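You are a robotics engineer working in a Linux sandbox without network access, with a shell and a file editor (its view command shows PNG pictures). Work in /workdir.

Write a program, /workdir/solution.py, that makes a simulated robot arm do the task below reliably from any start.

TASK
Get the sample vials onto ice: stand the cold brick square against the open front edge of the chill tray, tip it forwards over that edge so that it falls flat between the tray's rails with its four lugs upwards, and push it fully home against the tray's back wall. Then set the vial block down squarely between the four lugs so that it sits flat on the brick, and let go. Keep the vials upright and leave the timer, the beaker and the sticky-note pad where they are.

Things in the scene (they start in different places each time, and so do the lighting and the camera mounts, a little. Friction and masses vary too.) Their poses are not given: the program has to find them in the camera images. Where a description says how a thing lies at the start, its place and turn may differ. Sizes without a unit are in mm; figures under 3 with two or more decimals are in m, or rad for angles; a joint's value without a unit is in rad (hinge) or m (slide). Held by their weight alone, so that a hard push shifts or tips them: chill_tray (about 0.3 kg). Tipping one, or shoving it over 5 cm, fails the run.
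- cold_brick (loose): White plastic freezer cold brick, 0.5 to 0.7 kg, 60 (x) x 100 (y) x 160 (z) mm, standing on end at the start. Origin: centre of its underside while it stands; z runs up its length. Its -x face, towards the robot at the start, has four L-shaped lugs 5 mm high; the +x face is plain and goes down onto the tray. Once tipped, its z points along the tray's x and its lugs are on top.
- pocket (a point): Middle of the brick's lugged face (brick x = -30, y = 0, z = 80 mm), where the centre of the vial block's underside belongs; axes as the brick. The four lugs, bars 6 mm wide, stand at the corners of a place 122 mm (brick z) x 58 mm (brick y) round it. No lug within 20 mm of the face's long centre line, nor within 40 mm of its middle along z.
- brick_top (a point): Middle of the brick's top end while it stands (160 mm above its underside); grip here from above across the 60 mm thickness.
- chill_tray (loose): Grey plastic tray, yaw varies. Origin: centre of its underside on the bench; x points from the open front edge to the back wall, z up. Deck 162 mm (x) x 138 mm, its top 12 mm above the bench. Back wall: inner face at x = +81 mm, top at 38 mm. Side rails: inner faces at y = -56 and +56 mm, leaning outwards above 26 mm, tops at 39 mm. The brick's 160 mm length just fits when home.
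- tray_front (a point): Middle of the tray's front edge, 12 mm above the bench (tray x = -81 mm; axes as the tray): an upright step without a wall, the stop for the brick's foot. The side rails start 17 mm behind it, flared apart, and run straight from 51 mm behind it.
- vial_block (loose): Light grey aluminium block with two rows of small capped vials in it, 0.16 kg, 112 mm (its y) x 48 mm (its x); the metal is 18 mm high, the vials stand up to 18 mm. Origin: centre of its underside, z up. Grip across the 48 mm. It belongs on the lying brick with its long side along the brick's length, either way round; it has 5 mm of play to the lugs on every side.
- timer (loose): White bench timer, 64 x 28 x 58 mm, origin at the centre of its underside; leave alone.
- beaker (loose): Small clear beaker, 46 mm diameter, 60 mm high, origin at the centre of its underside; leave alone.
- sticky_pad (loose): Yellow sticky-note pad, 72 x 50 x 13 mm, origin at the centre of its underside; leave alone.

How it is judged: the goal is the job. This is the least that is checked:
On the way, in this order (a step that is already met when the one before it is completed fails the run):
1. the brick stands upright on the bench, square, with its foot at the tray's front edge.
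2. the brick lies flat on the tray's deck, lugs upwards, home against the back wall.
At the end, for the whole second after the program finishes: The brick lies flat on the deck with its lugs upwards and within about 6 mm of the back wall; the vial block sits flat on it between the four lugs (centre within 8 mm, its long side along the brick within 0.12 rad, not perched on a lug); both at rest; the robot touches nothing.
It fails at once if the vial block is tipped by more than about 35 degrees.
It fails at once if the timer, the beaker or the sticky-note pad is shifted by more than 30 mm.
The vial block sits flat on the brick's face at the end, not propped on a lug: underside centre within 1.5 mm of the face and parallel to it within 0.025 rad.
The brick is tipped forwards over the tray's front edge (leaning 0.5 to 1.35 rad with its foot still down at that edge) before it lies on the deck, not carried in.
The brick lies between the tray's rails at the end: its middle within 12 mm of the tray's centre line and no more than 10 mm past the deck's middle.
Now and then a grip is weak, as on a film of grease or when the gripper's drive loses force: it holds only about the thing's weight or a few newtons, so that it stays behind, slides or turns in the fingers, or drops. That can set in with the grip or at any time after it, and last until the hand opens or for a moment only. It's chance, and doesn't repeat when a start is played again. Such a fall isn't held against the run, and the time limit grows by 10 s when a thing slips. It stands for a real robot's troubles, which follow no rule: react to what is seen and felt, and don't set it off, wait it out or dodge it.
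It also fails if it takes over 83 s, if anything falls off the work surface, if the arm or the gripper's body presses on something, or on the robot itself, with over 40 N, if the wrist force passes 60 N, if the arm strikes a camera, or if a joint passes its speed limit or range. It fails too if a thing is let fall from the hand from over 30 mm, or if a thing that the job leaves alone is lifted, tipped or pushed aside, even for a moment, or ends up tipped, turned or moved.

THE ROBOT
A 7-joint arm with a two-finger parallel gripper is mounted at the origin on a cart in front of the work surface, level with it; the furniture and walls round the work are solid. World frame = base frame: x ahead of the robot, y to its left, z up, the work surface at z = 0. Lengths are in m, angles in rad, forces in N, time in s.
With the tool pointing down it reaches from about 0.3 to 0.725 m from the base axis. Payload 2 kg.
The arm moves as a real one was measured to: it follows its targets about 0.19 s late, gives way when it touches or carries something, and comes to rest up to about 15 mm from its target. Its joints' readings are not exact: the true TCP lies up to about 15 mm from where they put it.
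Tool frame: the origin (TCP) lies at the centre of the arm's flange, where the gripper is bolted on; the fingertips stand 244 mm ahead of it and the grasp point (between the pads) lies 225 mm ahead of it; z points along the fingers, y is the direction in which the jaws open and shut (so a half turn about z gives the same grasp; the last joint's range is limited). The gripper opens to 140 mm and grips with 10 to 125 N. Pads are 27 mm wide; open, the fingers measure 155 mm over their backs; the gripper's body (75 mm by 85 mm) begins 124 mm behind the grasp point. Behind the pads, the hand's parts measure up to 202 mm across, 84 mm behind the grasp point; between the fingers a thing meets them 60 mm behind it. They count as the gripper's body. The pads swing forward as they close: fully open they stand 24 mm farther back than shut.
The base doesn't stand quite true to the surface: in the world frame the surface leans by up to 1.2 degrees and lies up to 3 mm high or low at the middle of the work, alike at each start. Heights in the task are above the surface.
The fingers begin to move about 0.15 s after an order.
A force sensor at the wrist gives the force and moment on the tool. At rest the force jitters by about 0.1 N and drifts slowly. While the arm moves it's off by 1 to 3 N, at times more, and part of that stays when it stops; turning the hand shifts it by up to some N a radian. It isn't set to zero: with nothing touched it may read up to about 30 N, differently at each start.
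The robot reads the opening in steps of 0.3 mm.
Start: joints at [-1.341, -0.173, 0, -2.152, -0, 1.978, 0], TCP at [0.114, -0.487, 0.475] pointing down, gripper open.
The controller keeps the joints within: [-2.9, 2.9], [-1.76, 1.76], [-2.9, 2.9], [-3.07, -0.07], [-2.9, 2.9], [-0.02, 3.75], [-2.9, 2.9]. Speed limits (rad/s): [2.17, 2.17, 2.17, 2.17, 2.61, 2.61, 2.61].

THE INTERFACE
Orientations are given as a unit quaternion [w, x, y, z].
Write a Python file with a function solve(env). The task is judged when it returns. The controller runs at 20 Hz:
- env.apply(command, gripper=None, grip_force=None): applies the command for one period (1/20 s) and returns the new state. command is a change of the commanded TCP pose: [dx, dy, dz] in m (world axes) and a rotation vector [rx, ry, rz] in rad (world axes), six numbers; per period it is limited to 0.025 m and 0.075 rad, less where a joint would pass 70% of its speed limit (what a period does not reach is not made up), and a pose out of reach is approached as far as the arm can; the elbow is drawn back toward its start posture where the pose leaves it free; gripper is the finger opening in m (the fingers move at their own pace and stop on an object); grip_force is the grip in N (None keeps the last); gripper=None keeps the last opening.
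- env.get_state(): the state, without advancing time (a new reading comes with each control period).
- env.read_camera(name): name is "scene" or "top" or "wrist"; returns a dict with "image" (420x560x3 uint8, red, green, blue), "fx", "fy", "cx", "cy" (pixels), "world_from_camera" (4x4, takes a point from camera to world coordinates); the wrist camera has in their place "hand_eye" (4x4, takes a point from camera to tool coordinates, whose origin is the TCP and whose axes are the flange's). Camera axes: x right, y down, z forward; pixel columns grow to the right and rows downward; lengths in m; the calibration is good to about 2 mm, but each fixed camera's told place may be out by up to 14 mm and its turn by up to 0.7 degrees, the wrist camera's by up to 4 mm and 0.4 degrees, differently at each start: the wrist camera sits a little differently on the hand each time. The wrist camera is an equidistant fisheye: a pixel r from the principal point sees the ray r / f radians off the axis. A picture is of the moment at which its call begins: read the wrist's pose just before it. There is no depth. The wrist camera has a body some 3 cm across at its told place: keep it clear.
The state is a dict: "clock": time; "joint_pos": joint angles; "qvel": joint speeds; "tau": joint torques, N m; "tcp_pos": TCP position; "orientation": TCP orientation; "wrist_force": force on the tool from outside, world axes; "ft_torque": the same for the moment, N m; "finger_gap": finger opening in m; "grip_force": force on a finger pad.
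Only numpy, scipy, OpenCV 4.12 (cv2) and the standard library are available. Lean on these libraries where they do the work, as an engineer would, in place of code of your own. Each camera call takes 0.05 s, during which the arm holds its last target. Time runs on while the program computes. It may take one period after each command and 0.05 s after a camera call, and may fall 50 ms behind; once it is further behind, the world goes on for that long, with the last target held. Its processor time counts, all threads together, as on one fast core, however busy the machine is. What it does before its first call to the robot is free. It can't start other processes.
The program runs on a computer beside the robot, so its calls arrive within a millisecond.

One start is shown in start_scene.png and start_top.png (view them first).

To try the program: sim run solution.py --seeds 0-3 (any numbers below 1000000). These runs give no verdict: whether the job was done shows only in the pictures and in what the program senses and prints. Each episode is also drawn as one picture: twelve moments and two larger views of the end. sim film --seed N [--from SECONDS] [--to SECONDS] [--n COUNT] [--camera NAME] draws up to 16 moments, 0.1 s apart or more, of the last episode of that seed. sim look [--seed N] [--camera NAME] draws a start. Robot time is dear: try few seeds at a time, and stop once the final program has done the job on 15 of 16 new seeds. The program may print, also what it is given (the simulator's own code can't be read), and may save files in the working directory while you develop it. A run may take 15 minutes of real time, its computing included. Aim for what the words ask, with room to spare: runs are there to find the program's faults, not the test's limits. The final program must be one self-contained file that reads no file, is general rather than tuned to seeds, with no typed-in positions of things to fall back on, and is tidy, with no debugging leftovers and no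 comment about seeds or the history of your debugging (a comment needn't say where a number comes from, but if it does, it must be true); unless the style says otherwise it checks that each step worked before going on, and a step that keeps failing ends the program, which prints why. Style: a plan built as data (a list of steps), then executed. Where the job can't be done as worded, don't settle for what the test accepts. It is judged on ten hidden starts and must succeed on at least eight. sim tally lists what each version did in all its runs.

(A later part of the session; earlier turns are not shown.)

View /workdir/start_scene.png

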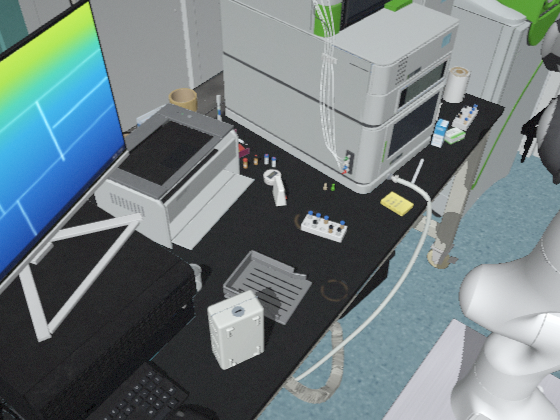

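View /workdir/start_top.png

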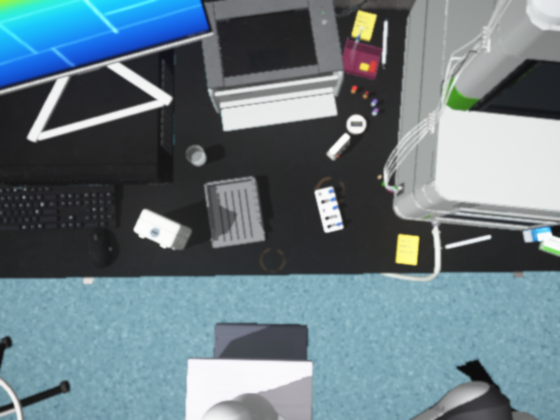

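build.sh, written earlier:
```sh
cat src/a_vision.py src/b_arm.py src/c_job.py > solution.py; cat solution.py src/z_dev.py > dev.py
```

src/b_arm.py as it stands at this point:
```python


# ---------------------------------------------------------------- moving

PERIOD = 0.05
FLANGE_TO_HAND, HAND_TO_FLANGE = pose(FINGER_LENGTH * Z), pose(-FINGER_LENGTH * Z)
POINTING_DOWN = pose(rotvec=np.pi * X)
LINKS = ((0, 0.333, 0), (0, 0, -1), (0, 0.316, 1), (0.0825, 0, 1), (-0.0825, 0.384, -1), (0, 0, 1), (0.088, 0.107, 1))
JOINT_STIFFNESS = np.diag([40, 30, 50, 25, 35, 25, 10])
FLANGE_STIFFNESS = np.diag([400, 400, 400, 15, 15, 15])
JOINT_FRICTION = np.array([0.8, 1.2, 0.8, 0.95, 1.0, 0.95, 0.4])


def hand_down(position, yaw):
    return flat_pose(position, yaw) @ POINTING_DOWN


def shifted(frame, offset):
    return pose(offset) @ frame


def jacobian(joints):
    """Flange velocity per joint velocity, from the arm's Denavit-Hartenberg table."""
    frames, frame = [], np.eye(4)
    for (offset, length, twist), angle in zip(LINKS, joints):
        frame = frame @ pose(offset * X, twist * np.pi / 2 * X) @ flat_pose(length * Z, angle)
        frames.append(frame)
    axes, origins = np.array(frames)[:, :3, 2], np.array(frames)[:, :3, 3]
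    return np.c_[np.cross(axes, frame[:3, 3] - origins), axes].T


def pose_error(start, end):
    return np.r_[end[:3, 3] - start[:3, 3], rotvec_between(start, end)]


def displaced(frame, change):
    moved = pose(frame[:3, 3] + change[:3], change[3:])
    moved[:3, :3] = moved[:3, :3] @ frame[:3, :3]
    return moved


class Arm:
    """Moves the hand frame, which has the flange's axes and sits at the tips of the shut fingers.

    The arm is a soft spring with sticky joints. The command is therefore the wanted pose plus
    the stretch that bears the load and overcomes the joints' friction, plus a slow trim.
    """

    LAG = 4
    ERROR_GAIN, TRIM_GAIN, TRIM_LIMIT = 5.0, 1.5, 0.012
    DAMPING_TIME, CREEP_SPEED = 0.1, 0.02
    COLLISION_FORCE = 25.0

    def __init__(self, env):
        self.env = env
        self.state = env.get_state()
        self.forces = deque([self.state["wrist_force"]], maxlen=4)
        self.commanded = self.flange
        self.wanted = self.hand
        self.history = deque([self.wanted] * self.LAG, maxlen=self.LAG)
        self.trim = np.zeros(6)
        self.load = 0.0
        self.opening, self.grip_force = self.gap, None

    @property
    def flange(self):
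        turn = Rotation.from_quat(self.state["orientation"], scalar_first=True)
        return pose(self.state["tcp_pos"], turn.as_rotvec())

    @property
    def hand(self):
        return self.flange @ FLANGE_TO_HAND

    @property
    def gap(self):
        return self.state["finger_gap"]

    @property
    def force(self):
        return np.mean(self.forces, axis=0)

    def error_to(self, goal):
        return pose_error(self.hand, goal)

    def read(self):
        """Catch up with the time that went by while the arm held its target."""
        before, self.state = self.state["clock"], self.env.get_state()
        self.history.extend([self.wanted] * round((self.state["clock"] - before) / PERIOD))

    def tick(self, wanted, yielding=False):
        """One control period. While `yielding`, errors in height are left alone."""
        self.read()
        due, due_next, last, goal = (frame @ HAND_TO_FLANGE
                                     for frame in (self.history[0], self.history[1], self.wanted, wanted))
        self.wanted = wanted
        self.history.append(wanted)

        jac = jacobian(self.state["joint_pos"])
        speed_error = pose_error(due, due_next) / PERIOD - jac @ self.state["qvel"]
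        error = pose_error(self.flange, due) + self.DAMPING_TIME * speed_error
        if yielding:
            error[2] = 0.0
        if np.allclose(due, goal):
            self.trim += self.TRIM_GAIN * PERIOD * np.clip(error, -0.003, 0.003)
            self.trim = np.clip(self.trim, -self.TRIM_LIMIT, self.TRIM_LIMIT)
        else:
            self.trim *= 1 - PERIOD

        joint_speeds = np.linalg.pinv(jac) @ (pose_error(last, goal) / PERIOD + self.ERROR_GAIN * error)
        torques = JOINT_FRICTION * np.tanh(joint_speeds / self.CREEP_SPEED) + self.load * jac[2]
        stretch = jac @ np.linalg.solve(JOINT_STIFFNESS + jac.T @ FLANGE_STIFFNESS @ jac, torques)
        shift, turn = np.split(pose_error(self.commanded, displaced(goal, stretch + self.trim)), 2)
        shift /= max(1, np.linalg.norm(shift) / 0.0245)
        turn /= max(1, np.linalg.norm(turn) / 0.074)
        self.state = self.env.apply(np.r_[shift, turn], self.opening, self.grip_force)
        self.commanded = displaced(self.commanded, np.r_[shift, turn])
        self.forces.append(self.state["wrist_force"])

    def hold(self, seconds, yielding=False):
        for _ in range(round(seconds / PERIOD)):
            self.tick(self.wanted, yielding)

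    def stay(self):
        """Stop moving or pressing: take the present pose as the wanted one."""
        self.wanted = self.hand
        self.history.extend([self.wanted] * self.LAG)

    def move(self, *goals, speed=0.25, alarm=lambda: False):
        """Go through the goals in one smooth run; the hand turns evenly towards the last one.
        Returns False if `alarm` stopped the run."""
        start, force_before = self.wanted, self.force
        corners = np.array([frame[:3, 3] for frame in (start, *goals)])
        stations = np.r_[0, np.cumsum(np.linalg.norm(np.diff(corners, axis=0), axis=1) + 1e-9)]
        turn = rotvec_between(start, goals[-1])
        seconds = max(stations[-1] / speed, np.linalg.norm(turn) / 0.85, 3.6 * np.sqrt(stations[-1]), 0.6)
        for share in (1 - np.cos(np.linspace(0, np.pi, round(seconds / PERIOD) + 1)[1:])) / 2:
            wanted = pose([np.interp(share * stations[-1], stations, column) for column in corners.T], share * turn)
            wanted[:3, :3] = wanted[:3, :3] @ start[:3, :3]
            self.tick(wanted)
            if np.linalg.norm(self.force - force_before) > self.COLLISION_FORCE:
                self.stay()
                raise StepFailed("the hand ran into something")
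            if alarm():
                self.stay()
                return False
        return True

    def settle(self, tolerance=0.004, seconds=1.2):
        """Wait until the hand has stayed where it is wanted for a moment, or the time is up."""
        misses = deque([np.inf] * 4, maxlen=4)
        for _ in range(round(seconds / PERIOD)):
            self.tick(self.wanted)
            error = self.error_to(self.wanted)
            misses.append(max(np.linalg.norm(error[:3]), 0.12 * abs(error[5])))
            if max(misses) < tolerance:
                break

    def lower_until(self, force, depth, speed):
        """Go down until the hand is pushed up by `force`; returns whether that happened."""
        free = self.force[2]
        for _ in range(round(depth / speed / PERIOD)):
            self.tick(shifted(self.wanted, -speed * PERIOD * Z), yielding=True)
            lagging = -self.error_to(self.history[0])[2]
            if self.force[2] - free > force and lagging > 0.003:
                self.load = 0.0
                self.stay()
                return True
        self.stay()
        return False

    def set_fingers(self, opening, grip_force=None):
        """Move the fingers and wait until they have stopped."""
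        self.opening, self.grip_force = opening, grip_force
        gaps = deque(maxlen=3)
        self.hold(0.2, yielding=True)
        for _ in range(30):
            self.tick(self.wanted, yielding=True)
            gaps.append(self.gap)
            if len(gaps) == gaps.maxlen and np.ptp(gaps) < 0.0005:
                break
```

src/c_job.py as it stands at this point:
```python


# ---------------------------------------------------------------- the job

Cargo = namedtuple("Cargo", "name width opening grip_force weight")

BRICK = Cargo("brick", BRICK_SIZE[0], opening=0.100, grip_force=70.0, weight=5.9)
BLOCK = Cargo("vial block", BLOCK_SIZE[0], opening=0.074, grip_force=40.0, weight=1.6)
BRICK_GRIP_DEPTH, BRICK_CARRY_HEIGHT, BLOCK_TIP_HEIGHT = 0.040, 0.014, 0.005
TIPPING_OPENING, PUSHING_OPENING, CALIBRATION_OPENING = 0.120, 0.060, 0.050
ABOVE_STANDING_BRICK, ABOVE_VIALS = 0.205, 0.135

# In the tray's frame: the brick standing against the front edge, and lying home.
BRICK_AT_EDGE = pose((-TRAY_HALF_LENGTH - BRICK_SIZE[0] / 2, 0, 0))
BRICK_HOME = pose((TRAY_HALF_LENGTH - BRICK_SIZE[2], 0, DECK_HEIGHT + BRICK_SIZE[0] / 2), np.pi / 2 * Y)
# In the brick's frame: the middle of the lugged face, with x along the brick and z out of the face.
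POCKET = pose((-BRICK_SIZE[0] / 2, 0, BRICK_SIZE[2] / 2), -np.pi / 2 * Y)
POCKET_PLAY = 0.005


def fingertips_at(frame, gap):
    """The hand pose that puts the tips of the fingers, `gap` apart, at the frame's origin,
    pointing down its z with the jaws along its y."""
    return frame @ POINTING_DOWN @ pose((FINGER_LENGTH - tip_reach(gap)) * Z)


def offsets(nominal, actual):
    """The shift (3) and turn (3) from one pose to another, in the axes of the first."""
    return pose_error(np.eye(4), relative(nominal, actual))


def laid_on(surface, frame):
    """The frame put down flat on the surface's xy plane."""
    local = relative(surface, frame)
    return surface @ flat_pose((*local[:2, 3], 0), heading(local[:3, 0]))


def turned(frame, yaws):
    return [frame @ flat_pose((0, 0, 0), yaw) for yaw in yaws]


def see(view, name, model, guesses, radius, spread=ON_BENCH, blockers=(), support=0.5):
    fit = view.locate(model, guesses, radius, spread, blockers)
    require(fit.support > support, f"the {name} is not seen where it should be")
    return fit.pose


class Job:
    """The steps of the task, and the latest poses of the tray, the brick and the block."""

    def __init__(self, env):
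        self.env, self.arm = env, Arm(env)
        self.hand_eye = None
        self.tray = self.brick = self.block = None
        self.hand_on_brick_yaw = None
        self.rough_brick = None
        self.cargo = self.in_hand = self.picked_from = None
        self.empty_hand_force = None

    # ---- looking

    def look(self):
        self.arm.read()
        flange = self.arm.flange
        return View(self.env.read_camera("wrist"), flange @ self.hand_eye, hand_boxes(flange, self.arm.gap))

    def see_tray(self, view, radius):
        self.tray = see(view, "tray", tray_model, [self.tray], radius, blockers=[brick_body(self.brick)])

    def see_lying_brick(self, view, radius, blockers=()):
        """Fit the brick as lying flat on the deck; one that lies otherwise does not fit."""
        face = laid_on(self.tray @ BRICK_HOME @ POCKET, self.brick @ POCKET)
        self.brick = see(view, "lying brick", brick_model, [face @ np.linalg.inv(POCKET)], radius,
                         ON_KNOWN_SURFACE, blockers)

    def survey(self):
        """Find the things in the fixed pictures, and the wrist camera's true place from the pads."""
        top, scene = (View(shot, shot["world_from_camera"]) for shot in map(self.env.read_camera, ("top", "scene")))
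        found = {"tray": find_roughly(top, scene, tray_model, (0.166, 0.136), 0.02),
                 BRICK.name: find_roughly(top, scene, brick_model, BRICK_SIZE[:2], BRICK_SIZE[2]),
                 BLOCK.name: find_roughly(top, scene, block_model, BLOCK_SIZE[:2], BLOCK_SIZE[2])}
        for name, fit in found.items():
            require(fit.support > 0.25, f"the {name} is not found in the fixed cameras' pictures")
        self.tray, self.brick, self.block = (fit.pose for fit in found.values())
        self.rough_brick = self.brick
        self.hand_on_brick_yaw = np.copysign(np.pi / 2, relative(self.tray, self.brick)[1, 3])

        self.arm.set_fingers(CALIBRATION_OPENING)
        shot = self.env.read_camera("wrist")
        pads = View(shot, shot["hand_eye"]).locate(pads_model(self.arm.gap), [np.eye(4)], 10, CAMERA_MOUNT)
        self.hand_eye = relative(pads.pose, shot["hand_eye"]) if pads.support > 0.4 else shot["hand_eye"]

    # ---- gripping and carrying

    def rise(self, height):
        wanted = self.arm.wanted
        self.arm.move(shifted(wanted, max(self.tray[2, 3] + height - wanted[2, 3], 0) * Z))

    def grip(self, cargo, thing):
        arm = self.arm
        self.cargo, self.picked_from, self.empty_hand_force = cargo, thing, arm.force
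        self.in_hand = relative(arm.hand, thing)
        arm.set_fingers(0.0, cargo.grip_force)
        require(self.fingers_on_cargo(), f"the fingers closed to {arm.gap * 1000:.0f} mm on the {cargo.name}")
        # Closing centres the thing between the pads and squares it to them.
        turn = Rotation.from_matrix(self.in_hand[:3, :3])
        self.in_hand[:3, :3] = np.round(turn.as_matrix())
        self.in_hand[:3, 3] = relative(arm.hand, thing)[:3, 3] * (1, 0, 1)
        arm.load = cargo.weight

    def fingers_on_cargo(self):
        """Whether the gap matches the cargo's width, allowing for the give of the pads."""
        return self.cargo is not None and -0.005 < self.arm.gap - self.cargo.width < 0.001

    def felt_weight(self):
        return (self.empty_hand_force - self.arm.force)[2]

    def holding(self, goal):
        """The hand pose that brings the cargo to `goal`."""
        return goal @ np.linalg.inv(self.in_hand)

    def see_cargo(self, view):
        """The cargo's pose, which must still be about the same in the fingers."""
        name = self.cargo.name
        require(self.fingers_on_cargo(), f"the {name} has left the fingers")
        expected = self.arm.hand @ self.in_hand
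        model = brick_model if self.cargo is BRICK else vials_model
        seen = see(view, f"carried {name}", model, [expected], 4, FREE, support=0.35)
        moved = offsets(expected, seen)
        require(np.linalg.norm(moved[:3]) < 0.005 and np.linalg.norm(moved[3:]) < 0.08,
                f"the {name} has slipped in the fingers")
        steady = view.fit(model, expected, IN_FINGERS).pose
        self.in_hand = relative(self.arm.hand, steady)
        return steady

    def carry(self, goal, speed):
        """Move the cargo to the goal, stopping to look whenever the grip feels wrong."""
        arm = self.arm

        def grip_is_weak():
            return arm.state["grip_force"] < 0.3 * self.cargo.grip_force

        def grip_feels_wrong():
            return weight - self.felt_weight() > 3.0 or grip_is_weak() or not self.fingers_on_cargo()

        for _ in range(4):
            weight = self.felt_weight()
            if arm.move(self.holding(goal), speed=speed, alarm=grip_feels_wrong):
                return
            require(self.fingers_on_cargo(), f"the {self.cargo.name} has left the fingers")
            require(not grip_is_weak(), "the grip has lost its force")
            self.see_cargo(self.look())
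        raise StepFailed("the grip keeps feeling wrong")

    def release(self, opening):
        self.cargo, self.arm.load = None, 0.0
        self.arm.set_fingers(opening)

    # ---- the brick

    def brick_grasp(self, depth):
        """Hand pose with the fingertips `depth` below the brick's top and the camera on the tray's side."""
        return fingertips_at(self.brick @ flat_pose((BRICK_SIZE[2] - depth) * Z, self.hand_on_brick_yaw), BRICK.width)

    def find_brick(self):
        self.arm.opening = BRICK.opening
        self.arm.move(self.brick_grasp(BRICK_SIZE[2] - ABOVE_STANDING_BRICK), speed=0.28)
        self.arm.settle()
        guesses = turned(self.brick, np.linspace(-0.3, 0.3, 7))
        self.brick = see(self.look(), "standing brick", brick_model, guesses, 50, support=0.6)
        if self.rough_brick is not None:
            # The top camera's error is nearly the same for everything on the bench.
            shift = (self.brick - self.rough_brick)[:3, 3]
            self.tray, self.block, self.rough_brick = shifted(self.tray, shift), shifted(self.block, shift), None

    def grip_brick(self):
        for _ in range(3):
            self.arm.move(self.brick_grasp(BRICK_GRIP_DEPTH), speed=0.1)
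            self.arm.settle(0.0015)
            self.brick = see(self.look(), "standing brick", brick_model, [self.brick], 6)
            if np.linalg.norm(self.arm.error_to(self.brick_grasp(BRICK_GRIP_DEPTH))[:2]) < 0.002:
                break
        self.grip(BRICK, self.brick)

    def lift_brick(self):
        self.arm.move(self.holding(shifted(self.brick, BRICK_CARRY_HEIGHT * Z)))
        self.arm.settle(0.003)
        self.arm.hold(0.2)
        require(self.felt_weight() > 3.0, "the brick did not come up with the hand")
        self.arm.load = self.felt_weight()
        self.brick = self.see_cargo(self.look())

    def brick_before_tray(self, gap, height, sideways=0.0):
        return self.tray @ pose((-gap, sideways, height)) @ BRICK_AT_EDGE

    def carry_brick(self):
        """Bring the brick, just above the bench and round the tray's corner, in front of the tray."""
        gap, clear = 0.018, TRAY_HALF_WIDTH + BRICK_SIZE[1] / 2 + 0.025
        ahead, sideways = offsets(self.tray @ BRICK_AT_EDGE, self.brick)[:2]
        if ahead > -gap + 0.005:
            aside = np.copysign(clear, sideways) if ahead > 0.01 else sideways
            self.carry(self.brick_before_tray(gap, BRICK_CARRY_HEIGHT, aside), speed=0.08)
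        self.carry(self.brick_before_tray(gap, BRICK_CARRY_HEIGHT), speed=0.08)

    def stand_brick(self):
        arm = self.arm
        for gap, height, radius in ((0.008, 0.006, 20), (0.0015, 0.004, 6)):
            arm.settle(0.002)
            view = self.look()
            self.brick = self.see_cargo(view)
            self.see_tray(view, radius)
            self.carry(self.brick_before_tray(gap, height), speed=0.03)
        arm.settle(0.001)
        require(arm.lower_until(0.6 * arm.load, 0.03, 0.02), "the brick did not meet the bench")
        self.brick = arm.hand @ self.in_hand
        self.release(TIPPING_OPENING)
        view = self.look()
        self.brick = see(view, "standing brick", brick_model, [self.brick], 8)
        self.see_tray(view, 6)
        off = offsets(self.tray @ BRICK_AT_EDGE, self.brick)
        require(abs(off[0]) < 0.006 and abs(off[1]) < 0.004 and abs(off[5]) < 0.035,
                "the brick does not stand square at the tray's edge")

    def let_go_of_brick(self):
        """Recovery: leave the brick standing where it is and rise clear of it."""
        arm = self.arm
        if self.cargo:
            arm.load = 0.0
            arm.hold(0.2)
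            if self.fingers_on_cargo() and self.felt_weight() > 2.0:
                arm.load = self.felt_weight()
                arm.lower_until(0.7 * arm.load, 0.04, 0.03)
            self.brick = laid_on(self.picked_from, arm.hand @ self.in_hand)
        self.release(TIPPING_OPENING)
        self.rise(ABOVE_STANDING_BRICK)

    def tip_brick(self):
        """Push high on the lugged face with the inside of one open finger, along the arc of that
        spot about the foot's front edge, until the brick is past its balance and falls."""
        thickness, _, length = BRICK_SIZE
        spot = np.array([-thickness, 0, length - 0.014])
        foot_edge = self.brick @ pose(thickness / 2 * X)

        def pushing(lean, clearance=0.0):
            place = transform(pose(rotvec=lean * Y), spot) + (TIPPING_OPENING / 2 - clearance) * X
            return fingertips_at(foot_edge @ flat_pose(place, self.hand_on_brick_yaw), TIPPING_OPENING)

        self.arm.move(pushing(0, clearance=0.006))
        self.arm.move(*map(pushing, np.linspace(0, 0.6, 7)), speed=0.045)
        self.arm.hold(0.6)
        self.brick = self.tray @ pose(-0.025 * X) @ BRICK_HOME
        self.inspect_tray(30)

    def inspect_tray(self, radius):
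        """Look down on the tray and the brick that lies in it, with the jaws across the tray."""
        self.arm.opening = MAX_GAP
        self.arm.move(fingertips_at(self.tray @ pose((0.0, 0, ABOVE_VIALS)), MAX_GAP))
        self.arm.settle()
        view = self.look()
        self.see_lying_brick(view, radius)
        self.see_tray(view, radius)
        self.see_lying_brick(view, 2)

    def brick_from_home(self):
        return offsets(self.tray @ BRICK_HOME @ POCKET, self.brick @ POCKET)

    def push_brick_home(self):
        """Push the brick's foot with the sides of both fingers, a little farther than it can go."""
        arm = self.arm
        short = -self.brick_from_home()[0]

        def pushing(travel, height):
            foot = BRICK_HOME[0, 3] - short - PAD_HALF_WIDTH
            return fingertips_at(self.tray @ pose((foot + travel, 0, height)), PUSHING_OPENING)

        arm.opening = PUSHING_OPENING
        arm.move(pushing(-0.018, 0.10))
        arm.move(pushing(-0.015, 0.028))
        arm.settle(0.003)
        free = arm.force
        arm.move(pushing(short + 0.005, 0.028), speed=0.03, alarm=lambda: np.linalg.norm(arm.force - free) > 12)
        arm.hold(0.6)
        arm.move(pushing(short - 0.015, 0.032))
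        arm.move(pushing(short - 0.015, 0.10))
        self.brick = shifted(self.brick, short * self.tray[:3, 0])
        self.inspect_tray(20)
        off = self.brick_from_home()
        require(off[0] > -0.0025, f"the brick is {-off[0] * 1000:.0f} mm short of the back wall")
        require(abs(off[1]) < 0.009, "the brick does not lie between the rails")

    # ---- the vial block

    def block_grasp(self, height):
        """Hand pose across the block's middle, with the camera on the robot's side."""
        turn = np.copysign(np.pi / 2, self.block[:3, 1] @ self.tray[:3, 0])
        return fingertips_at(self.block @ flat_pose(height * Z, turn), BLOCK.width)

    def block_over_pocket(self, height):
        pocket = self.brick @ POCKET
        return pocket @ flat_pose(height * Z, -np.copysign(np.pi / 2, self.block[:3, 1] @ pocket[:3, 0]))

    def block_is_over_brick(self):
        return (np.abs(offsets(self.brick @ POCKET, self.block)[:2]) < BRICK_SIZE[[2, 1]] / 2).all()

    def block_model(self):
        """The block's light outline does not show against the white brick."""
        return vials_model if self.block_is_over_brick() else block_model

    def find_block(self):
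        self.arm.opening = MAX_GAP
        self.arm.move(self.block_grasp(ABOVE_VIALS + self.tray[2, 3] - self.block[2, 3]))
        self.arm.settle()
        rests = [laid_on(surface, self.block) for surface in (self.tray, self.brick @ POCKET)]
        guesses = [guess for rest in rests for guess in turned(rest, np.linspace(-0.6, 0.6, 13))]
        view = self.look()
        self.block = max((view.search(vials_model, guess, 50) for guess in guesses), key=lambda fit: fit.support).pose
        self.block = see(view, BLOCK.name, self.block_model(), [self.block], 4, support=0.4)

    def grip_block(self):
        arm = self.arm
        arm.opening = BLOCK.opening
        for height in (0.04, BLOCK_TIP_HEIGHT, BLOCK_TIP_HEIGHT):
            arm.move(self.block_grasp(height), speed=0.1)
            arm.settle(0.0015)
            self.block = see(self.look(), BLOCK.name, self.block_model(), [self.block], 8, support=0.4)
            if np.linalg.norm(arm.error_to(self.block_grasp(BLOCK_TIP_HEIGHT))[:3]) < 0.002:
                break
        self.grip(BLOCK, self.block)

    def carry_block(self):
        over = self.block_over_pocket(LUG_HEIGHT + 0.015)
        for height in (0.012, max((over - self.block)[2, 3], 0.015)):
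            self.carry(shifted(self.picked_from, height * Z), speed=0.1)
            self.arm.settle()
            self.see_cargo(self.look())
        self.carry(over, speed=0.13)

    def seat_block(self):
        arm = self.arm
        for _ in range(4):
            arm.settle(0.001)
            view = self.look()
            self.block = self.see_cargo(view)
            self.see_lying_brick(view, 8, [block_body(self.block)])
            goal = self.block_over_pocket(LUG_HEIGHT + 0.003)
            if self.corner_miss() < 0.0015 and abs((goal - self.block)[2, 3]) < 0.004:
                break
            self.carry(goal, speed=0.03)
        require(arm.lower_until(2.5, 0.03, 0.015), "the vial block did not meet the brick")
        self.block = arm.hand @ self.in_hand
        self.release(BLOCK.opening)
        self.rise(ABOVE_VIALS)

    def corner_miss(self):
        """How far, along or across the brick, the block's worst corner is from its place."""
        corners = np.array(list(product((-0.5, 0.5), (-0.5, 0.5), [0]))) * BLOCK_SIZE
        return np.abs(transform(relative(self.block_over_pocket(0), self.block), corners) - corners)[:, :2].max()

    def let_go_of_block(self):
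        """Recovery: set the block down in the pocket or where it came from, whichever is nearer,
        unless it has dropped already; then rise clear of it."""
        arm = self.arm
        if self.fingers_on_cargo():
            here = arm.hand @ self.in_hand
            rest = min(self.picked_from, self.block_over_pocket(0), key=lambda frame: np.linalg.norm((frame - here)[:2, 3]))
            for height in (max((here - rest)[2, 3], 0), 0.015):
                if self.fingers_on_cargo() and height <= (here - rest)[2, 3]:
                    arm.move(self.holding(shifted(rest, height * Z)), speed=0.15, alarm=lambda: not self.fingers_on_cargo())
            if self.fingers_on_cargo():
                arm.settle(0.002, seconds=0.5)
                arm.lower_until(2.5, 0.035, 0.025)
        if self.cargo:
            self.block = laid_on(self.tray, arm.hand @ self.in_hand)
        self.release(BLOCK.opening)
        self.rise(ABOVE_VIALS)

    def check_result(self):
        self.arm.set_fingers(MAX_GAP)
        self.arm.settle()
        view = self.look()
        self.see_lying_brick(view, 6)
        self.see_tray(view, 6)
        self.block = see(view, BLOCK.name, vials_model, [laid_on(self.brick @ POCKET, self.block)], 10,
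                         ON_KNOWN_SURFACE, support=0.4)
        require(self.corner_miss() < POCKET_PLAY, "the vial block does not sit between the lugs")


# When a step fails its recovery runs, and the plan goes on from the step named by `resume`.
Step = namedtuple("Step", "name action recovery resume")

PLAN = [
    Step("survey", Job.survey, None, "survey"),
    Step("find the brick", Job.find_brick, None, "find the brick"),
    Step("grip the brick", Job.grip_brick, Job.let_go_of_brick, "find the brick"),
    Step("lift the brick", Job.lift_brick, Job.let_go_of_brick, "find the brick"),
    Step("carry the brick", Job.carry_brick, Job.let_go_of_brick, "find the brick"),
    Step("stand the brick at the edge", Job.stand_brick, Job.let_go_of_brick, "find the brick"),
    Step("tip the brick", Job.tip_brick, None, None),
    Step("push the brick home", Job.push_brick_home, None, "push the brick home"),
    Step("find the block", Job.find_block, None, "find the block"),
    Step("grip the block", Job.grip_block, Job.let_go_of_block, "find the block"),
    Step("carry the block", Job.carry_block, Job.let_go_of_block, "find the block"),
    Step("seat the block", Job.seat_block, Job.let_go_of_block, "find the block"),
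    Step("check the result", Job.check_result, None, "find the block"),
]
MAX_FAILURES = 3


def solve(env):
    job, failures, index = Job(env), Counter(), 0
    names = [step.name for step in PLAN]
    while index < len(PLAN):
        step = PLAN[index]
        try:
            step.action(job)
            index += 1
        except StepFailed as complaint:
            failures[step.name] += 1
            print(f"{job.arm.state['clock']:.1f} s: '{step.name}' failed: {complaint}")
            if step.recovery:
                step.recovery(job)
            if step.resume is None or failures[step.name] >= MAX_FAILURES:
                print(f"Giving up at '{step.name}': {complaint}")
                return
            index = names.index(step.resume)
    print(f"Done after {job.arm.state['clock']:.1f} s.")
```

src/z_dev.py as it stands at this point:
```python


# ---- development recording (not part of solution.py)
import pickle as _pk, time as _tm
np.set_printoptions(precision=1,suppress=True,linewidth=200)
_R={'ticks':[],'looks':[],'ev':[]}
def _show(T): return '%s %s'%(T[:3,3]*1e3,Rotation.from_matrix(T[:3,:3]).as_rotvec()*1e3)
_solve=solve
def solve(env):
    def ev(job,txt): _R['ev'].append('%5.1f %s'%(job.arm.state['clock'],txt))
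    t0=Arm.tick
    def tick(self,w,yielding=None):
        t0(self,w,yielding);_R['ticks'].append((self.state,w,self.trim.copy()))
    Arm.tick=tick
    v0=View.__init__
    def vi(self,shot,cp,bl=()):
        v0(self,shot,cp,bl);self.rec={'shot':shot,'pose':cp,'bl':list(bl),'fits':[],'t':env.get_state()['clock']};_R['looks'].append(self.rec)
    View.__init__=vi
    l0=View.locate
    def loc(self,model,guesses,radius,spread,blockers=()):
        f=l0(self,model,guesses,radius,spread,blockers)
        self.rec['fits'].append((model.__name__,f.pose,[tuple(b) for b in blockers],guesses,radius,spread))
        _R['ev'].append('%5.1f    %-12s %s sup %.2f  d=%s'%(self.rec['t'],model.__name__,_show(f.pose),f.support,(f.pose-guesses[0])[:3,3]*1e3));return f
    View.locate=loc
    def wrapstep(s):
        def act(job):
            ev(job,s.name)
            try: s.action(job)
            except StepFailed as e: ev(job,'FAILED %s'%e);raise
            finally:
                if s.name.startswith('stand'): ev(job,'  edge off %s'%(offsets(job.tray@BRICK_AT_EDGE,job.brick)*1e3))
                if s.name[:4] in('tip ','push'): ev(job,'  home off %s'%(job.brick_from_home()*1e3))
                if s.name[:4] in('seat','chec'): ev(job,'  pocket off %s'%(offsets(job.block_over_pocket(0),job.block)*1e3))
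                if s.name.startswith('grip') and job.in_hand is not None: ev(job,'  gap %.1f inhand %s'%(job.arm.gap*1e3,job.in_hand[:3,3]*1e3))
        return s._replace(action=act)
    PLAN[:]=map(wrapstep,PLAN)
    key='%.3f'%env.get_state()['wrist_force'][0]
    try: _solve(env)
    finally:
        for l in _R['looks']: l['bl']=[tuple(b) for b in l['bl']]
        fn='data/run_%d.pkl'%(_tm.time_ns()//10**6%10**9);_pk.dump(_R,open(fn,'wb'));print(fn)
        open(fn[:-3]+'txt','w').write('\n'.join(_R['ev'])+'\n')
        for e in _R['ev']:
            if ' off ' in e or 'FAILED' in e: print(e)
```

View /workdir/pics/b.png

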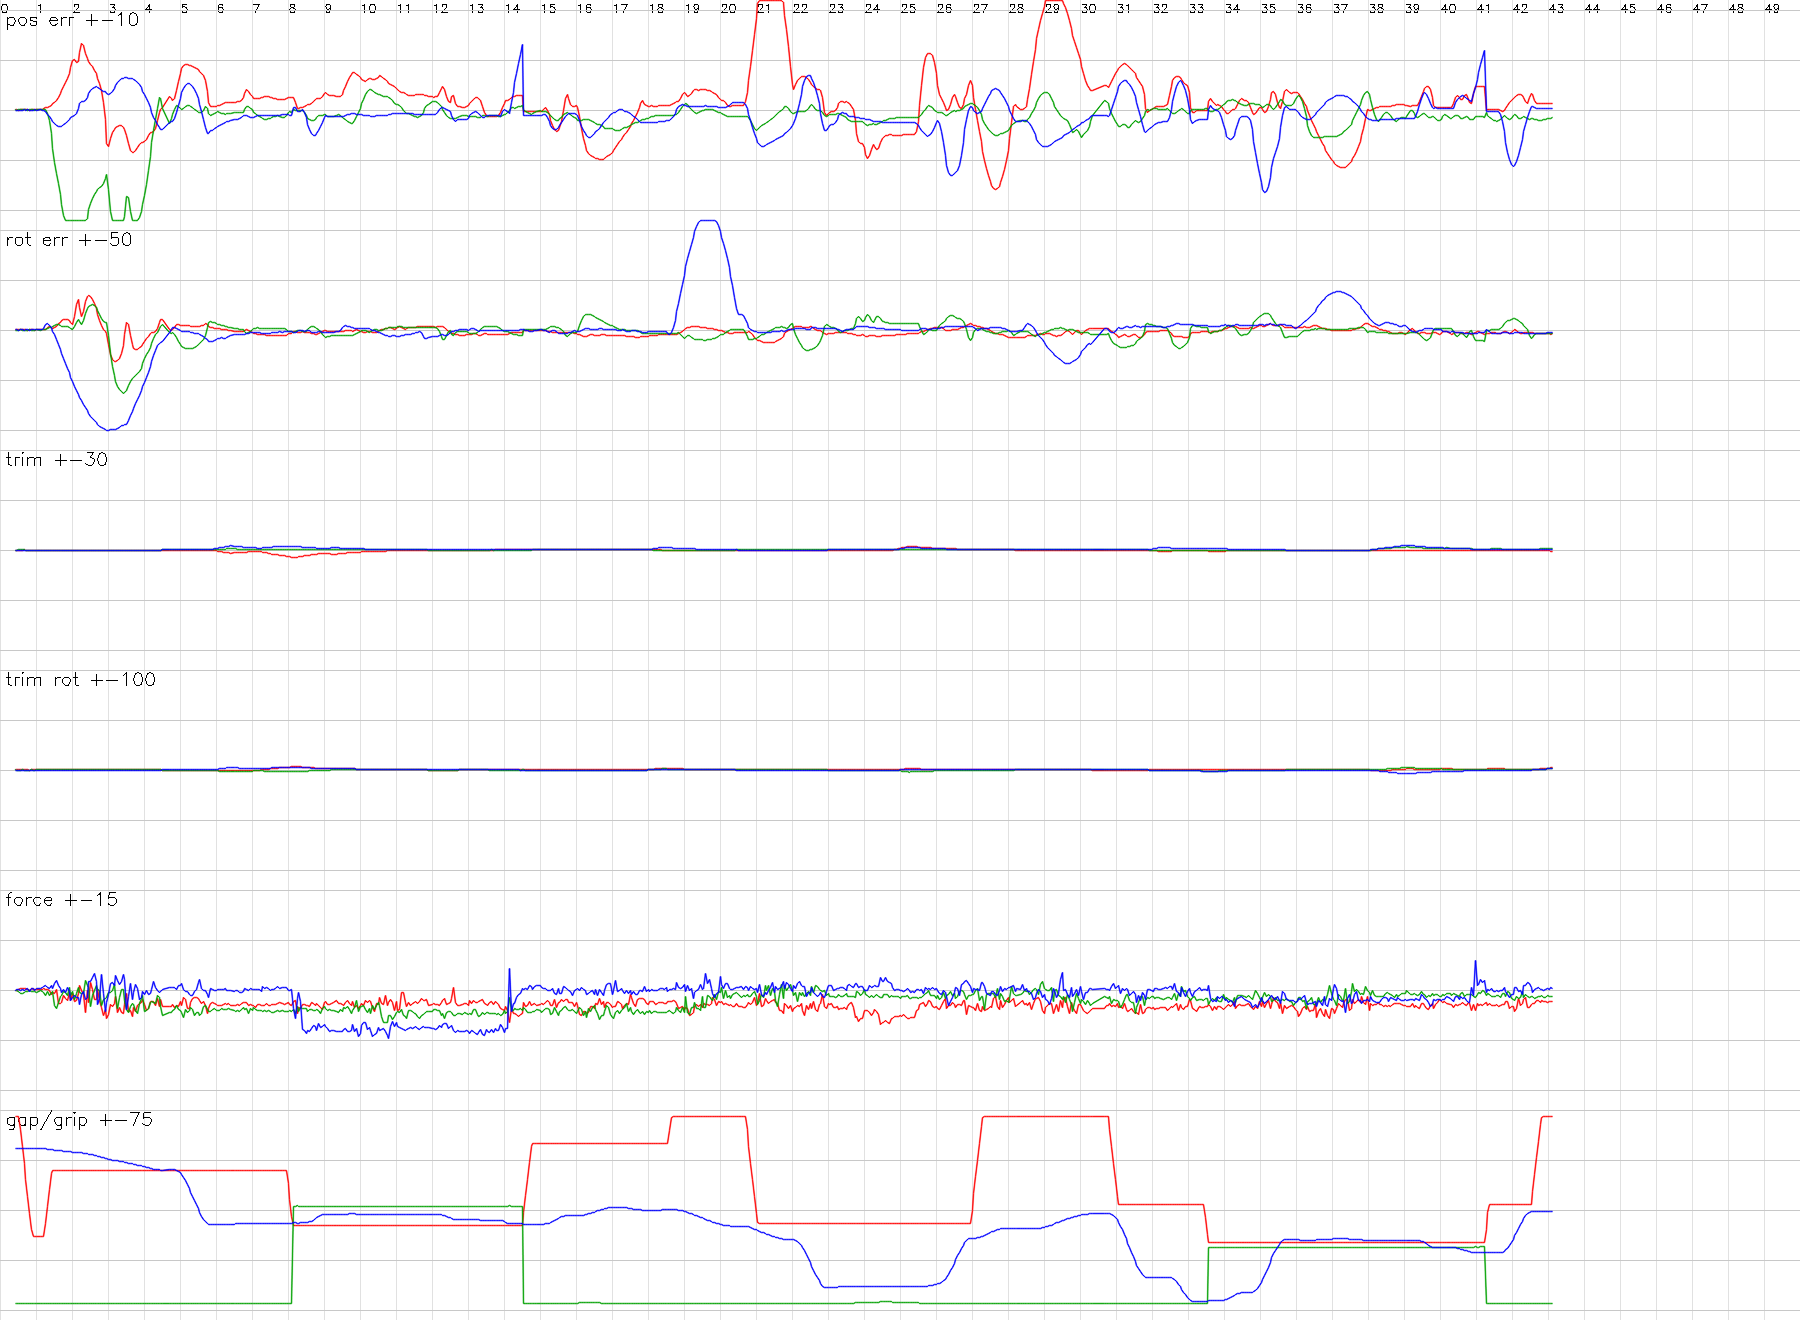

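```bash
cd /workdir; python3 - <<'E'
s=open('src/b_arm.py').read()
s=s.replace("        if np.allclose(due, goal):\n","        if np.abs(due - goal).max() < self.SLOW_TRAVEL:\n").replace("    DAMPING_TIME, CREEP_SPEED = 0.1, 0.02\n","    DAMPING_TIME, CREEP_SPEED, SLOW_TRAVEL = 0.1, 0.02, 0.005\n")
s=s.replace("lagging > 0.003","lagging > 0.002")
s=s.replace("    def settle(",'''    def swing_to(self, goal, speed):
        """Reach the goal by turning about the base first and only then stretching out."""
        here, there = self.wanted[:3, 3], goal[:3, 3]
        radius = min(np.linalg.norm(here[:2]), np.linalg.norm(there[:2]))
        arc = [pose((radius * np.cos(bearing), radius * np.sin(bearing), height))
               for bearing, height in np.linspace((heading(here), here[2]), (heading(there), there[2]), 12)[1:-1]]
        self.move(*arc, goal, speed=speed)

    def settle(''')
open('src/b_arm.py','w').write(s)
s=open('src/c_job.py').read()
s=s.replace("self.arm.move(self.brick_grasp(BRICK_SIZE[2] - ABOVE_STANDING_BRICK), speed=0.28)","self.arm.swing_to(self.brick_grasp(BRICK_SIZE[2] - ABOVE_STANDING_BRICK), speed=0.26)")
s=s.replace('''        turn = Rotation.from_matrix(self.in_hand[:3, :3])
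        self.in_hand[:3, :3] = np.round(turn.as_matrix())
''','''        self.in_hand[:3, :3] = np.round(self.in_hand[:3, :3])
''')
s=s.replace("gap, clear = 0.018, TRAY_HALF_WIDTH + BRICK_SIZE[1] / 2 + 0.025","gap, clear = 0.016, TRAY_HALF_WIDTH + BRICK_SIZE[1] / 2 + 0.02")
s=s.replace('''            arm.load = 0.0
            arm.hold(0.2)
            if self.fingers_on_cargo() and self.felt_weight() > 2.0:
                arm.load = self.felt_weight()
                arm.lower_until(0.7 * arm.load, 0.04, 0.03)
''','''            arm.load = np.clip(self.felt_weight(), 0, arm.load)
            if self.fingers_on_cargo() and arm.load > 2.0:
                arm.lower_until(0.6 * arm.load, 0.03, 0.025)
''')
s=s.replace('''        self.arm.hold(0.6)
        self.brick = self.tray @ pose(-0.025 * X) @ BRICK_HOME
        self.inspect_tray(30)

    def inspect_tray(self, radius):
''','''        self.arm.hold(0.6)
        require(not self.brick_still_stands(), "the brick is still standing")
        self.brick = self.tray @ pose(-0.02 * X) @ BRICK_HOME

    def brick_still_stands(self):
        return self.look().search(brick_model, self.brick, 6).support > 0.75

    def inspect_tray(self):
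''').replace('''        self.see_lying_brick(view, radius)
        self.see_tray(view, radius)
''','''        self.see_lying_brick(view, 26)
        self.see_tray(view, 26)
''').replace("self.inspect_tray(20)","self.inspect_tray()").replace("short + 0.005","short + 0.0035")
s=s.replace('''Job.tip_brick, None, None),
''','''Job.tip_brick, Job.let_go_of_brick, "find the brick"),
    Step("see how the brick fell", Job.inspect_tray, None, "see how the brick fell"),
''')
s=s.replace('''    def find_block(self):
        self.arm.opening = MAX_GAP''','''    def find_block(self):
        self.arm.opening = BLOCK.opening''')
s=s.replace("arm.lower_until(2.5, 0.03, 0.015)","arm.lower_until(1.8, 0.025, 0.012)")
a=s.index("def solve")
s=s[:a]+'''def execute(plan, job):
    names, failures, index = [step.name for step in plan], Counter(), 0
    while index < len(plan):
        step = plan[index]
        try:
            step.action(job)
            index += 1
        except StepFailed as complaint:
            print(f"{job.arm.state['clock']:.1f} s: '{step.name}' failed: {complaint}")
            failures[step.name] += 1
            if step.recovery:
                step.recovery(job)
            require(failures[step.name] < MAX_FAILURES, f"'{step.name}' keeps failing: {complaint}")
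            index = names.index(step.resume)


def solve(env):
    try:
        execute(PLAN, Job(env))
        print("Done: the vial block sits between the lugs of the brick in the tray.")
    except StepFailed as complaint:
        print(f"Giving up: {complaint}")
'''
open('src/c_job.py','w').write(s)
s=open('src/z_dev.py').read()
s=s.replace("in('tip ','push')","in('see ','push')").replace("    def wrapstep(s):","""    b0=Job.brick_still_stands
    def bs(job):
        ev(job,'  standing off %.2f'%job.look().search(brick_model, job.brick, 6).support);return b0(job)
    Job.brick_still_stands=bs
    def wrapstep(s):""")
open('src/z_dev.py','w').write(s)
E
sh build.sh; sim run dev.py --seeds 10-17
```

```text
seed 10: ran (43.41 s, 0.66 s of it while the program computed)
  peaks (forces smoothed over 0.04 s; joint_speed as a share of its limit): {'wrist_N': 9.57, 'joint_speed': 0.49}
  printed:
    Done: the vial block sits between the lugs of the brick in the tray.
    data/run_216697560.pkl
     12.7   edge off [-2.3  1.1 -0.1 -0.8  1.6 -1.1]
     16.2   standing off 0.12
     18.4   home off [-27.5   1.6  -0.6  -0.    0.4  -0.1]
     26.1   home off [-0.1  1.9 -0.4 -0.   0.1  3.1]
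     41.2   pocket off [-0.2 -1.6  0.6 -2.9  0.6 -2.1]
     42.0   pocket off [-0.3 -1.6  0.2 -0.1  0.1 -3.4]
seed 11: ran (43.19 s, 0.69 s of it while the program computed)
  peaks (forces smoothed over 0.04 s; joint_speed as a share of its limit): {'wrist_N': 7.28, 'joint_speed': 0.5}
  printed:
    Done: the vial block sits between the lugs of the brick in the tray.
    data/run_216709860.pkl
     14.0   edge off [-2.7 -1.6  0.8  5.4  9.7 -3.8]
     17.5   standing off 0.12
     19.7   home off [-25.9  -1.2  -0.5   0.1   0.4   1. ]
     27.3   home off [-0.2 -1.2 -0.3  0.  -0.  -1.7]
     41.0   pocket off [-0.1 -1.7  1.  -3.4  0.5 -1.5]
     41.8   pocket off [-0.5 -1.6  0.2 -0.1  0.1 -3.4]
seed 12: ran (44.98 s, 0.68 s of it while the program computed)
  peaks (forces smoothed over 0.04 s; joint_speed as a share of its limit): {'wrist_N': 9.01, 'joint_speed': 0.49}
  printed:
    Done: the vial block sits between the lugs of the brick in the tray.
    data/run_216701818.pkl
     15.2   edge off [-1.4 -0.5 -1.4  5.6 -5.4 -2.6]
     18.8   standing off 0.14
     20.9   home off [-25.5  -0.6  -0.5  -0.    0.2   1.4]
     28.7   home off [-0.4 -1.3 -0.1  0.  -0.3 -4.5]
     42.8   pocket off [-0.4  1.3  1.6  2.4  2.6 -0.4]
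     43.6   pocket off [-0.3  1.4  0.3  0.2 -0.   0.6]
seed 13: ran (41.13 s, 0.68 s of it while the program computed)
  peaks (forces smoothed over 0.04 s; joint_speed as a share of its limit): {'wrist_N': 7.99, 'joint_speed': 0.49}
  printed:
    Done: the vial block sits between the lugs of the brick in the tray.
    data/run_216701694.pkl
     12.2   edge off [-1.  -0.5 -0.9  2.4 -6.1 -6.2]
     15.8   standing off 0.06
     17.9   home off [-23.2  -1.   -0.5   0.    0.4  -1.2]
     25.4   home off [-0.4 -1.5 -0.3 -0.1  0.2 -7.7]
     39.0   pocket off [-0.   0.9  1.5  1.4  1.4  0.7]
     39.7   pocket off [-0.1  1.4  0.2  0.1 -0.1 -1. ]
seed 14: ran (42.22 s, 0.72 s of it while the program computed)
  peaks (forces smoothed over 0.04 s; joint_speed as a share of its limit): {'wrist_N': 8.07, 'joint_speed': 0.5}
  printed:
    Done: the vial block sits between the lugs of the brick in the tray.
    data/run_216770861.pkl
     13.5   edge off [-1.1 -0.3 -0.8  2.6 -1.4 -4.4]
     17.0   standing off 0.10
     19.2   home off [-25.9  -0.5  -0.8  -0.    0.5   0.6]
     26.7   home off [-0.5 -0.6 -0.6 -0.   0.2 -3.2]
     40.1   pocket off [-0.2  1.1  1.5  0.5  1.9 -1.8]
     40.8   pocket off [-0.3  1.6  0.3  0.1 -0.1 -3.7]
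seed 15: ran (51.32 s, 0.87 s of it while the program computed)
  peaks (forces smoothed over 0.04 s; joint_speed as a share of its limit): {'wrist_N': 9.85, 'joint_speed': 0.49}
  printed:
    8.2 s: 'lift the brick' failed: the brick has slipped in the fingers
    Done: the vial block sits between the lugs of the brick in the tray.
    data/run_216801472.pkl
      8.2 FAILED the brick has slipped in the fingers
     23.4   edge off [ -3.    0.6  -0.8 -12.2  -2.2  -3.4]
     26.9   standing off 0.11
     29.1   home off [-30.7   1.6  -1.1   0.1   0.8  -1.4]
     36.9   home off [-0.7  1.5 -0.6 -0.   0.1  0.5]
     49.2   pocket off [-1.  -1.7  1.7 -2.   1.9 -0.3]
     49.9   pocket off [-0.8 -1.6  0.5 -0.2  0.1  1.6]
seed 16: ran (41.07 s, 0.72 s of it while the program computed)
  peaks (forces smoothed over 0.04 s; joint_speed as a share of its limit): {'wrist_N': 7.76, 'joint_speed': 0.49}
  printed:
    Done: the vial block sits between the lugs of the brick in the tray.
    data/run_216777040.pkl
     12.5   edge off [-2.3 -1.9 -0.6  1.7  1.9  0.6]
     16.0   standing off 0.08
     18.2   home off [-29.   -2.2  -0.4   0.1   0.3   1.4]
     25.9   home off [ 0.1 -2.6 -0.3  0.   0.1 -1.6]
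     38.9   pocket off [-0.1 -1.4  1.5 -1.5 -1.  -0.6]
     39.7   pocket off [-0.3 -1.6  0.3 -0.1  0.1  0.2]
seed 17: ran (11.07 s, 0.32 s of it while the program computed)
  peaks (forces smoothed over 0.04 s; joint_speed as a share of its limit): {'wrist_N': 2.9, 'joint_speed': 0.7}
  printed:
    6.0 s: 'find the brick' failed: the standing brick is not seen where it should be
    7.9 s: 'find the brick' failed: the standing brick is not seen where it should be
    9.7 s: 'find the brick' failed: the standing brick is not seen where it should be
    Giving up: 'find the brick' keeps failing: the standing brick is not seen where it should be
    data/run_216730375.pkl
      6.0 FAILED the standing brick is not seen where it should be
      7.9 FAILED the standing brick is not seen where it should be
      9.7 FAILED the standing brick is not seen where it should be
seed 10 drawn, picture: /workdir/pics/film_21_10.png
seed 11 drawn, picture: /workdir/pics/film_21_11.png
seed 12 drawn, picture: /workdir/pics/film_21_12.png
seed 13 drawn, picture: /workdir/pics/film_21_13.png
seed 14 drawn, picture: /workdir/pics/film_21_14.png
seed 15 drawn, picture: /workdir/pics/film_21_15.png
seed 16 drawn, picture: /workdir/pics/film_21_16.png
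seed 17 drawn, picture: /workdir/pics/film_21_17.png
8 run
```

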